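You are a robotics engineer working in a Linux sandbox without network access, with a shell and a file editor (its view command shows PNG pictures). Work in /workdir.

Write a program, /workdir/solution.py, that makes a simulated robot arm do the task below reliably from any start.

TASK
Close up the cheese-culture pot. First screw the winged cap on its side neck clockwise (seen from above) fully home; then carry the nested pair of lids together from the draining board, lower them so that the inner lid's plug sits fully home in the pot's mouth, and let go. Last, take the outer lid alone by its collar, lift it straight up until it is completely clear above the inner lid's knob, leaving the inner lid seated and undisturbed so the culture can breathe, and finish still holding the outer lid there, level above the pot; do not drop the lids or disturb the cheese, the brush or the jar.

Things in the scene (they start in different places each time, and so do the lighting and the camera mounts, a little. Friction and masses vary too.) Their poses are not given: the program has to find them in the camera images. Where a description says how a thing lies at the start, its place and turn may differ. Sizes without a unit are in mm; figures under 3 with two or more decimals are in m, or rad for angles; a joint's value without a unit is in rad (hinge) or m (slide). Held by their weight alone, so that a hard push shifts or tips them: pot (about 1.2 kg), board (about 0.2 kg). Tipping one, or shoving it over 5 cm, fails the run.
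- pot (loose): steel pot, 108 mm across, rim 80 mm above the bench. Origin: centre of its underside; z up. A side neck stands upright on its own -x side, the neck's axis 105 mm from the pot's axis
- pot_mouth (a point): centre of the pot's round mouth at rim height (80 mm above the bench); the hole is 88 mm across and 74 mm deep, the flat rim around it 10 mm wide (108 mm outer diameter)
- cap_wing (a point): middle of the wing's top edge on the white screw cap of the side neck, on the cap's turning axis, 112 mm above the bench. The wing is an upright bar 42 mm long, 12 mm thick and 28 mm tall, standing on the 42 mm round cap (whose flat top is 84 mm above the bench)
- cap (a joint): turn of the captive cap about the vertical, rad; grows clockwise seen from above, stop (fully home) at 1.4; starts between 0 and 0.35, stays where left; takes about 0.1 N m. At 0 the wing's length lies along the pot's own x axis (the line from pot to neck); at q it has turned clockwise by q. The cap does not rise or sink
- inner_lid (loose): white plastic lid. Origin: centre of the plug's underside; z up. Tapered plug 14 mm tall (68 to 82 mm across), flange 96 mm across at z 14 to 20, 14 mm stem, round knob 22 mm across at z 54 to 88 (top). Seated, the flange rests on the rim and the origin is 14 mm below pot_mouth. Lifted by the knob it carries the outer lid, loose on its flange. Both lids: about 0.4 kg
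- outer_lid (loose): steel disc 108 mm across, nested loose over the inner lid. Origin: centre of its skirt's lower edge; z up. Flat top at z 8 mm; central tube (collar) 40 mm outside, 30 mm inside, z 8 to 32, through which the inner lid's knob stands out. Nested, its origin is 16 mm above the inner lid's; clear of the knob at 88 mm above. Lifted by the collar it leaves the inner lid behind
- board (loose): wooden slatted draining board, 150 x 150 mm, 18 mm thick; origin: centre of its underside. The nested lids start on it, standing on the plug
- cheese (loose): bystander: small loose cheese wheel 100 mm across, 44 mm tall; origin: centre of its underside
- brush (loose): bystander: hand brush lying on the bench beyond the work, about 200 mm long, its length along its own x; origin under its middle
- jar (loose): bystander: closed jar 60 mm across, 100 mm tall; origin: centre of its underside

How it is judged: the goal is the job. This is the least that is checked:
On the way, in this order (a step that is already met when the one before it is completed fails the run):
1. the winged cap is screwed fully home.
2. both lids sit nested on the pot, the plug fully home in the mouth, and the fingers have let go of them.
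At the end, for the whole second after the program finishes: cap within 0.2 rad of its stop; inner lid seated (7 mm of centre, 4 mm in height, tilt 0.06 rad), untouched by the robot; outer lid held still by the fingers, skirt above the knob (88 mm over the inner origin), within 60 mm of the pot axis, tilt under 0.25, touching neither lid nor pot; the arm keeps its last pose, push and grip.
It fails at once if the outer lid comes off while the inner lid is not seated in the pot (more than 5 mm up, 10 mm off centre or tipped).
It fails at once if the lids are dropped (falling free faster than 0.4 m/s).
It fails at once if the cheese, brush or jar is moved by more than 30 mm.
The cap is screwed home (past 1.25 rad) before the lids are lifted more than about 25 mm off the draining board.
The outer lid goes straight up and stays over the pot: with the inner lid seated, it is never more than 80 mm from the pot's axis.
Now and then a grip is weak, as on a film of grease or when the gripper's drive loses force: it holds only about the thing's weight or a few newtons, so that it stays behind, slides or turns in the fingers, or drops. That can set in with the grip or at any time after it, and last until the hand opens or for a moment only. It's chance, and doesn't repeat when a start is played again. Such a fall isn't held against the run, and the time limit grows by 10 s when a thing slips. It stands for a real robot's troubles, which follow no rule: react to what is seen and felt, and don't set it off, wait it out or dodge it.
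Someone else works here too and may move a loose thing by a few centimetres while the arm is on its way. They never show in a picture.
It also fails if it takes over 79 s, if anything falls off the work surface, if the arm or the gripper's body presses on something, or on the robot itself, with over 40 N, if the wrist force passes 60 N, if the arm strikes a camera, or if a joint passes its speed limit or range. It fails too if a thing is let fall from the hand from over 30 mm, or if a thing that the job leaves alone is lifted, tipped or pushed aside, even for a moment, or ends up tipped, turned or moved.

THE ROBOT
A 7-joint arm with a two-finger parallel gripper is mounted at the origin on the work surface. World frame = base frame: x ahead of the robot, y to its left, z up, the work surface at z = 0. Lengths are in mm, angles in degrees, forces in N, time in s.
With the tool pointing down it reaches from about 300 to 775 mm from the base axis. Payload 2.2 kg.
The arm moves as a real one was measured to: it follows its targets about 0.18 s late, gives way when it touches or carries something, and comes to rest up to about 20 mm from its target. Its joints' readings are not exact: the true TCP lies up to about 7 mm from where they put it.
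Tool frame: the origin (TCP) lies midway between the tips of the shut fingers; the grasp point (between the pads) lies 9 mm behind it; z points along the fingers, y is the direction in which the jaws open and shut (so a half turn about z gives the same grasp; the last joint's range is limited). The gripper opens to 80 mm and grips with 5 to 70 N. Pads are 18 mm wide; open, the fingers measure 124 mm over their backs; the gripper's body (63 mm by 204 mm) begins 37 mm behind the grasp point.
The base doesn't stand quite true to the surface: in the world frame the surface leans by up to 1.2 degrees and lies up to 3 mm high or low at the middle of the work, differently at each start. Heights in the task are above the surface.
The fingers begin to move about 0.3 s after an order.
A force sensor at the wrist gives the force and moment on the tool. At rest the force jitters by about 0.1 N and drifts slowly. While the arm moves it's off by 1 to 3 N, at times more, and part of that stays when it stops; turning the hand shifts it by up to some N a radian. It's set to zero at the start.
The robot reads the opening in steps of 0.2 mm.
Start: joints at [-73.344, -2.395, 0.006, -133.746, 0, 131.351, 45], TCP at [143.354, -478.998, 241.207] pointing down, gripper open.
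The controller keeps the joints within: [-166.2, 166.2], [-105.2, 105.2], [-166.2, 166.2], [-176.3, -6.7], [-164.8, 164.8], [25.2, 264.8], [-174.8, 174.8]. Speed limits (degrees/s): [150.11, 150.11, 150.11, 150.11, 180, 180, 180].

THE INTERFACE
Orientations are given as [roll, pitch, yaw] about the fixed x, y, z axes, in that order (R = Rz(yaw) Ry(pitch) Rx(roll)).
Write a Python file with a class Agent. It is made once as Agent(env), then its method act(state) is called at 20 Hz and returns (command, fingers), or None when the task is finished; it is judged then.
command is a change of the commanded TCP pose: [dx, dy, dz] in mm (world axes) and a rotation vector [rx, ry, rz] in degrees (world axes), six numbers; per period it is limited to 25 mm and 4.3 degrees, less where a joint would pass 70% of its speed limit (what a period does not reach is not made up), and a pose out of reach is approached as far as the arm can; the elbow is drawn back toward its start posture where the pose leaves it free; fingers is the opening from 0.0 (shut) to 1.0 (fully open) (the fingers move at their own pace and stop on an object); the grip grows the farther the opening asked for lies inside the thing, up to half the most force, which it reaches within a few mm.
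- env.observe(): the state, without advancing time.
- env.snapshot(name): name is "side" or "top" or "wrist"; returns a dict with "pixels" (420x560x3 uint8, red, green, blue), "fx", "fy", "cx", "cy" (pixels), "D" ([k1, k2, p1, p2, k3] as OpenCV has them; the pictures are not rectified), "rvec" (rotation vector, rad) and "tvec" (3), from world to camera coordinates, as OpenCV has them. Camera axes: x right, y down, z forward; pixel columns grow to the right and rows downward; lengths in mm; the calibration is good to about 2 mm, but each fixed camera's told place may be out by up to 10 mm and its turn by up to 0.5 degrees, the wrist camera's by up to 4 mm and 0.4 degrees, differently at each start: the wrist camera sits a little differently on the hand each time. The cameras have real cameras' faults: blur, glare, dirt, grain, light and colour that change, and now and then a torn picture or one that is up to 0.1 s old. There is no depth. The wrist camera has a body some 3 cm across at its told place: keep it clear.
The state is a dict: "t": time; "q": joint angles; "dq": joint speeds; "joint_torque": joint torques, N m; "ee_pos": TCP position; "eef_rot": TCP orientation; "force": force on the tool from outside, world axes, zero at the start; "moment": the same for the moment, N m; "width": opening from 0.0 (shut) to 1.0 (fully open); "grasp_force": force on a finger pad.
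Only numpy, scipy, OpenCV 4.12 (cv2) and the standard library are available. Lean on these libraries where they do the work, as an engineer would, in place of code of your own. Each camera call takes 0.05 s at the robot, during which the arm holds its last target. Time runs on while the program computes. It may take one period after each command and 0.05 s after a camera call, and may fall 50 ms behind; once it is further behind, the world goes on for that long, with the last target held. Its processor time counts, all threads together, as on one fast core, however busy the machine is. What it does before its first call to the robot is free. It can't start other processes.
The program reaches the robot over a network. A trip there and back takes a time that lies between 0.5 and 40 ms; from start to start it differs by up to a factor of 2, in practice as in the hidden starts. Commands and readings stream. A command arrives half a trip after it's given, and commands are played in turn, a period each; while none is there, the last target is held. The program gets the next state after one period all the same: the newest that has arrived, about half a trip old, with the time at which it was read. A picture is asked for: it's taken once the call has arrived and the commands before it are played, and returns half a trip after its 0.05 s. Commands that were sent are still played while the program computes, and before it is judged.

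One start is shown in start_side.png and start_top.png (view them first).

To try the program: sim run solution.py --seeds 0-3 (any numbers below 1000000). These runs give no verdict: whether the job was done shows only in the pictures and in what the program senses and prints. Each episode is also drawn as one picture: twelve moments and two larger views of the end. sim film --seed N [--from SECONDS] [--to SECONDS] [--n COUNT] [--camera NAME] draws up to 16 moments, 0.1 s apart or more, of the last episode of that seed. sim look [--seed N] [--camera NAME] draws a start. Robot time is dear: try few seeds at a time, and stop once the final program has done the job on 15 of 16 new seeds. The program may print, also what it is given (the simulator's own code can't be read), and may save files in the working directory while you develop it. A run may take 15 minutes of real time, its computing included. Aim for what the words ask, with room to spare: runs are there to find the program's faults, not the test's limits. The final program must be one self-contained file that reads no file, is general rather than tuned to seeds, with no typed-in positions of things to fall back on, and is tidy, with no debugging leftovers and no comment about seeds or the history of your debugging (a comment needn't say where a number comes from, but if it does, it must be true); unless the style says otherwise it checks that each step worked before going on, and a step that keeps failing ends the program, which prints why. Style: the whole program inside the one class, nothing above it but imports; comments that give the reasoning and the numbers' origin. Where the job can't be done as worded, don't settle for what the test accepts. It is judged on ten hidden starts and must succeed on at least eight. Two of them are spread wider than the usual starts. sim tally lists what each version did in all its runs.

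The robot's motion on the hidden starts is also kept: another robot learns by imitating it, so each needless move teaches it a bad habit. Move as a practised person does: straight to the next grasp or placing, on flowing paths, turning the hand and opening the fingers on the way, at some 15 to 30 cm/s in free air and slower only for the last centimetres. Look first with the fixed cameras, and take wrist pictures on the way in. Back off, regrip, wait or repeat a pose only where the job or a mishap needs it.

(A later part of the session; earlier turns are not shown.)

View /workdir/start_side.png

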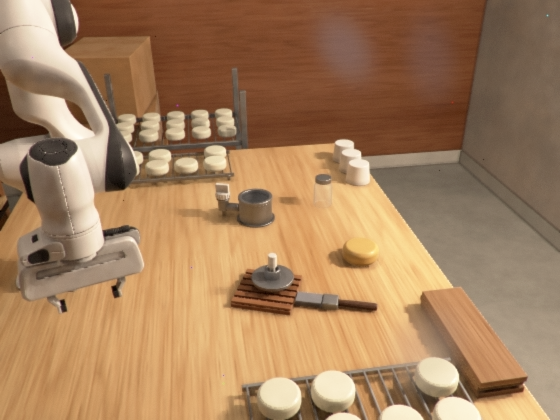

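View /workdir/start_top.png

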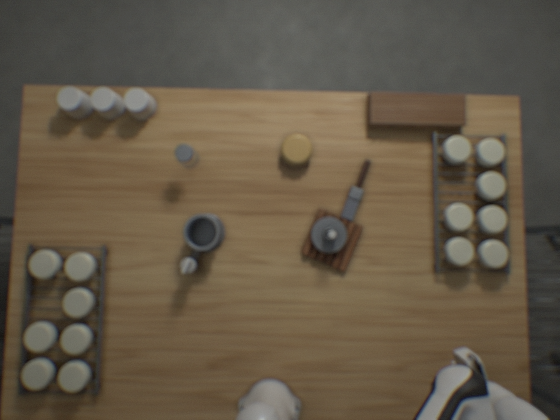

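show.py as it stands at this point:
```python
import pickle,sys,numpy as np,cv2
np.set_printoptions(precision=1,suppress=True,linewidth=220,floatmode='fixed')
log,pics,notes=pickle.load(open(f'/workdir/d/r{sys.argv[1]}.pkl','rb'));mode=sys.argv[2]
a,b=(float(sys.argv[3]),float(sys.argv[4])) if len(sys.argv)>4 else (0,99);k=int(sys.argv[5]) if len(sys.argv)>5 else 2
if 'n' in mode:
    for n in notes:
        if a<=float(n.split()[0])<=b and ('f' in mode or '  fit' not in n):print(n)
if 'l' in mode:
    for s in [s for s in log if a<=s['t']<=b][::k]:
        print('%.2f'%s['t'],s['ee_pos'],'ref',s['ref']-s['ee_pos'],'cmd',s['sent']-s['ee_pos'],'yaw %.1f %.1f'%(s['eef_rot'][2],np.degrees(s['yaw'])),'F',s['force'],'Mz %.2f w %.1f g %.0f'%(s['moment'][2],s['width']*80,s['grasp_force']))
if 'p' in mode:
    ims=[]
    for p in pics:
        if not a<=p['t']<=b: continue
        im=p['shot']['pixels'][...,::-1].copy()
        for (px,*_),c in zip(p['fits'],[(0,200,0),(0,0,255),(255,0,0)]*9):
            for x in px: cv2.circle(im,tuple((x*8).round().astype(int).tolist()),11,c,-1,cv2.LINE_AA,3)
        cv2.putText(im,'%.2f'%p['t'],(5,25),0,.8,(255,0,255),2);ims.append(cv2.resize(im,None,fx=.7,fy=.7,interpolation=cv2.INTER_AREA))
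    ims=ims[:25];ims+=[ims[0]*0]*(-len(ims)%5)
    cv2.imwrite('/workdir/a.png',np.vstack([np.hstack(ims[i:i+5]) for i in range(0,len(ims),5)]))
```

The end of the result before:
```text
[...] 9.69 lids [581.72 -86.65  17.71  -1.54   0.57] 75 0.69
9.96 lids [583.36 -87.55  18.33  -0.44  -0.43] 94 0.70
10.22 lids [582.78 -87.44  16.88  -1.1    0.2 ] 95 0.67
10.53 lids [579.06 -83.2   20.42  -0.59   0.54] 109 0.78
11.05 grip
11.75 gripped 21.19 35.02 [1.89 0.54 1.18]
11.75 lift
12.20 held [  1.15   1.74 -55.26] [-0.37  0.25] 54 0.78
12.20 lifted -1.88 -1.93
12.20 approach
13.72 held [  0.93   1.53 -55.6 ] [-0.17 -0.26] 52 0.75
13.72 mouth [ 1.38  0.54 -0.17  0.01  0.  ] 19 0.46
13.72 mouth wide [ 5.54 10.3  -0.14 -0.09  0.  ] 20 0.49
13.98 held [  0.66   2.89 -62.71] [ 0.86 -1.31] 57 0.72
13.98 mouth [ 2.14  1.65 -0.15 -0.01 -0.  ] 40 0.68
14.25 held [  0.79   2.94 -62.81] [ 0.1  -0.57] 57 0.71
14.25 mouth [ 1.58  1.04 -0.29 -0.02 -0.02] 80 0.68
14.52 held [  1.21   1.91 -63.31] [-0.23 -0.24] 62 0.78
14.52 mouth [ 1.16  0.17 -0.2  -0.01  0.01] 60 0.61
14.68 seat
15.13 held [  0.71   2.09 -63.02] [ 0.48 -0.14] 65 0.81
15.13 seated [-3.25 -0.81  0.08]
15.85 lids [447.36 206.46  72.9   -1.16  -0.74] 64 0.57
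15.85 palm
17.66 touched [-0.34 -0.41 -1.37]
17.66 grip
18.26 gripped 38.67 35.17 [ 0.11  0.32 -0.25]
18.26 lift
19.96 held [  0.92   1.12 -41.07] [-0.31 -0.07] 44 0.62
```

```bash
cd /workdir; python3 show.py 4 l 13.6 15.6 2;echo; python3 show.py 5 l 13.3 14.3 1; python3 show.py 5 p 0 99
```

View /workdir/a.png

```text
13.60 [ 602.7 -246.1  184.7] ref [  1.2  -7.1 -21.0] cmd [  9.1  -7.2 -11.3] yaw -89.5 -89.4 F [-0.5 -0.2 -4.0] Mz 0.00 w 21.2 g 35
13.70 [ 602.1 -249.6  179.0] ref [  1.6  -4.0 -24.3] cmd [  8.8  -3.3 -14.8] yaw -89.5 -89.4 F [-0.5  0.5 -3.3] Mz -0.00 w 21.2 g 35
13.87 [ 603.8 -251.8  163.6] ref [ -0.1  -2.3 -21.7] cmd [  5.1  -1.0 -12.5] yaw -89.4 -89.4 F [ 0.2  0.1 -4.9] Mz -0.01 w 21.2 g 35
13.97 [ 604.3 -251.9  154.5] ref [ -0.5  -2.3 -16.2] cmd [ 3.9 -0.9 -7.1] yaw -89.4 -89.4 F [-0.1  0.7 -3.8] Mz -0.01 w 21.2 g 35
14.07 [ 604.8 -251.8  146.4] ref [ -1.0  -2.4 -10.8] cmd [ 2.9 -1.2 -1.6] yaw -89.4 -89.4 F [ 0.9  1.0 -4.4] Mz -0.00 w 21.2 g 35
14.17 [ 604.7 -252.0  139.3] ref [-1.0 -2.2 -6.5] cmd [ 2.8 -1.2  3.1] yaw -89.3 -89.4 F [ 0.7  0.4 -4.3] Mz 0.00 w 21.2 g 35
14.27 [ 604.3 -252.5  134.7] ref [-0.6 -1.7 -4.7] cmd [ 3.3 -0.8  6.0] yaw -89.4 -89.4 F [ 0.1  0.6 -4.4] Mz -0.00 w 21.2 g 35
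14.37 [ 604.1 -253.0  132.3] ref [-0.4 -1.3 -5.1] cmd [ 3.5 -0.4  5.7] yaw -89.4 -89.4 F [ 0.1  0.2 -3.9] Mz -0.00 w 21.2 g 35
14.47 [ 604.5 -253.2  132.0] ref [-0.7 -1.0 -7.6] cmd [ 2.8 -0.3  2.3] yaw -89.4 -89.4 F [-0.7  0.5 -0.2] Mz -0.00 w 21.4 g 16
14.57 [ 604.7 -253.2  132.0] ref [ -1.0  -1.0 -10.4] cmd [ 2.2 -0.6 -2.0] yaw -89.5 -89.4 F [-0.7  0.6 -0.5] Mz -0.01 w 21.4 g 16
14.67 [ 604.8 -253.3  131.9] ref [ -1.1  -1.0 -13.1] cmd [ 1.8 -0.9 -6.4] yaw -89.5 -89.4 F [-1.1  1.1  1.7] Mz -0.00 w 21.4 g 16
14.77 [ 604.9 -253.4  131.5] ref [ -1.1  -0.8 -15.5] cmd [  1.5  -1.1 -10.2] yaw -89.5 -89.4 F [-0.6  0.3  1.8] Mz -0.01 w 21.4 g 16
14.87 [ 604.8 -253.6  129.6] ref [ -1.1  -0.6 -16.4] cmd [  1.3  -1.1 -12.2] yaw -89.5 -89.4 F [-0.1  0.4  1.8] Mz 0.00 w 21.4 g 16
14.97 [ 604.9 -253.8  127.1] ref [0.0 0.0 0.0] cmd [ 1.2 -0.1  1.5] yaw -89.5 -89.5 F [-2.0  0.7  6.1] Mz -0.01 w 21.2 g 35
15.13 [ 604.9 -253.8  127.0] ref [ 0.0 -0.1  0.1] cmd [ 1.7 -0.9  2.7] yaw -89.5 -89.5 F [-1.8  0.7  6.5] Mz 0.01 w 21.2 g 35
15.23 [ 604.9 -253.8  127.2] ref [ 0.0 -0.0 -0.1] cmd [ 3.0 -1.4  2.6] yaw -89.5 -89.5 F [ 1.6 -0.4  0.6] Mz -0.03 w 21.2 g 35
15.33 [ 604.4 -253.7  127.2] ref [ 0.5 -0.1 -0.1] cmd [ 4.1 -1.4  2.6] yaw -89.4 -89.5 F [ 1.4 -0.3 -0.6] Mz -0.02 w 21.2 g 35
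15.43 [ 603.9 -253.6  127.2] ref [ 1.1 -0.2 -0.1] cmd [ 5.1 -1.3  2.6] yaw -89.2 -89.5 F [-0.1  0.3  0.3] Mz 0.00 w 26.5 g 0
15.53 [ 603.6 -253.6  127.1] ref [ 1.4 -0.2 -0.0] cmd [ 6.0 -1.3  2.7] yaw -89.1 -89.5 F [ 0.1  0.2 -0.1] Mz 0.00 w 35.8 g 0

13.32 [526.0  40.5 185.0] ref [-28.6  54.0   3.0] cmd [-31.9  55.1  15.8] yaw 79.4 79.3 F [ 0.5 -0.8 -4.3] Mz 0.07 w 21.2 g 35
13.37 [520.5  51.2 185.9] ref [-28.4  54.5   2.1] cmd [-31.6  55.6  14.9] yaw 79.4 79.3 F [ 0.1 -1.0 -3.6] Mz 0.07 w 21.2 g 35
13.42 [515.0  62.1 186.7] ref [-27.8  54.1   1.4] cmd [-31.0  55.2  13.9] yaw 79.4 79.3 F [ 0.4 -2.1 -3.2] Mz 0.07 w 21.2 g 35
13.47 [509.3  73.2 187.4] ref [-26.7  52.8   0.7] cmd [-29.9  53.8  13.1] yaw 79.4 79.3 F [-0.0 -1.7 -2.7] Mz 0.07 w 21.2 g 35
13.52 [503.6  84.6 187.9] ref [-25.3  50.7   0.2] cmd [-28.3  51.4  12.4] yaw 79.4 79.3 F [ 0.1 -2.2 -3.0] Mz 0.07 w 21.2 g 35
13.57 [497.8  96.0 188.3] ref [-23.5  47.8  -0.2] cmd [-26.4  48.3  11.9] yaw 79.4 79.3 F [-1.0 -1.5 -1.9] Mz 0.08 w 21.2 g 35
13.62 [492.1 107.3 188.5] ref [-21.5  44.4  -0.4] cmd [-24.2  44.6  11.6] yaw 79.4 79.3 F [-0.4 -0.5 -4.2] Mz 0.08 w 21.2 g 35
13.67 [486.6 118.1 188.6] ref [-19.4  40.9  -0.4] cmd [-21.8  40.7  11.5] yaw 79.4 79.3 F [-0.5 -1.5 -4.2] Mz 0.08 w 21.2 g 35
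13.72 [481.5 128.2 188.6] ref [-17.3  37.4  -0.3] cmd [-19.3  36.9  11.6] yaw 79.4 79.3 F [ 0.1 -1.6 -4.4] Mz 0.07 w 21.2 g 35
13.83 [471.1 148.2 188.4] ref [-13.4  31.5   0.1] cmd [-14.7  30.7  11.9] yaw 79.5 79.3 F [-0.7 -1.0 -1.8] Mz 0.09 w 21.4 g 21
13.88 [467.7 154.4 188.4] ref [-12.1  30.0   0.1] cmd [-13.4  29.6  11.9] yaw 79.5 79.3 F [-0.6  0.1 -3.6] Mz 0.08 w 21.2 g 35
13.93 [465.0 158.9 188.2] ref [-11.3  29.4  -0.7] cmd [-12.1  30.4  10.5] yaw 79.5 79.3 F [ 0.7 -1.3 -3.4] Mz 0.08 w 21.2 g 35
13.98 [462.7 163.2 188.0] ref [-10.4  28.5  -0.4] cmd [-11.5  30.6  11.1] yaw 79.4 79.3 F [ 0.9 -2.5 -3.9] Mz 0.07 w 21.2 g 35
14.10 [457.1 175.9 187.8] ref [-7.6 22.4 -1.7] cmd [-7.6 26.4  8.2] yaw 79.2 79.3 F [-0.8 -0.3 -3.5] Mz 0.05 w 21.2 g 35
14.15 [454.9 181.2 187.6] ref [-6.1 18.8 -3.0] cmd [-5.0 23.2  5.4] yaw 79.3 79.3 F [-0.7 -0.7 -3.2] Mz 0.07 w 21.2 g 35
14.20 [453.1 185.6 187.5] ref [-4.8 15.7 -4.3] cmd [-3.8 20.1  3.8] yaw 79.3 79.3 F [ 0.3 -0.8 -3.9] Mz 0.08 w 21.2 g 35
14.25 [451.4 189.5 187.4] ref [-3.6 12.9 -7.1] cmd [-2.5 17.2  0.9] yaw 79.3 79.3 F [ 1.0 -1.7 -4.0] Mz 0.07 w 21.2 g 35
```

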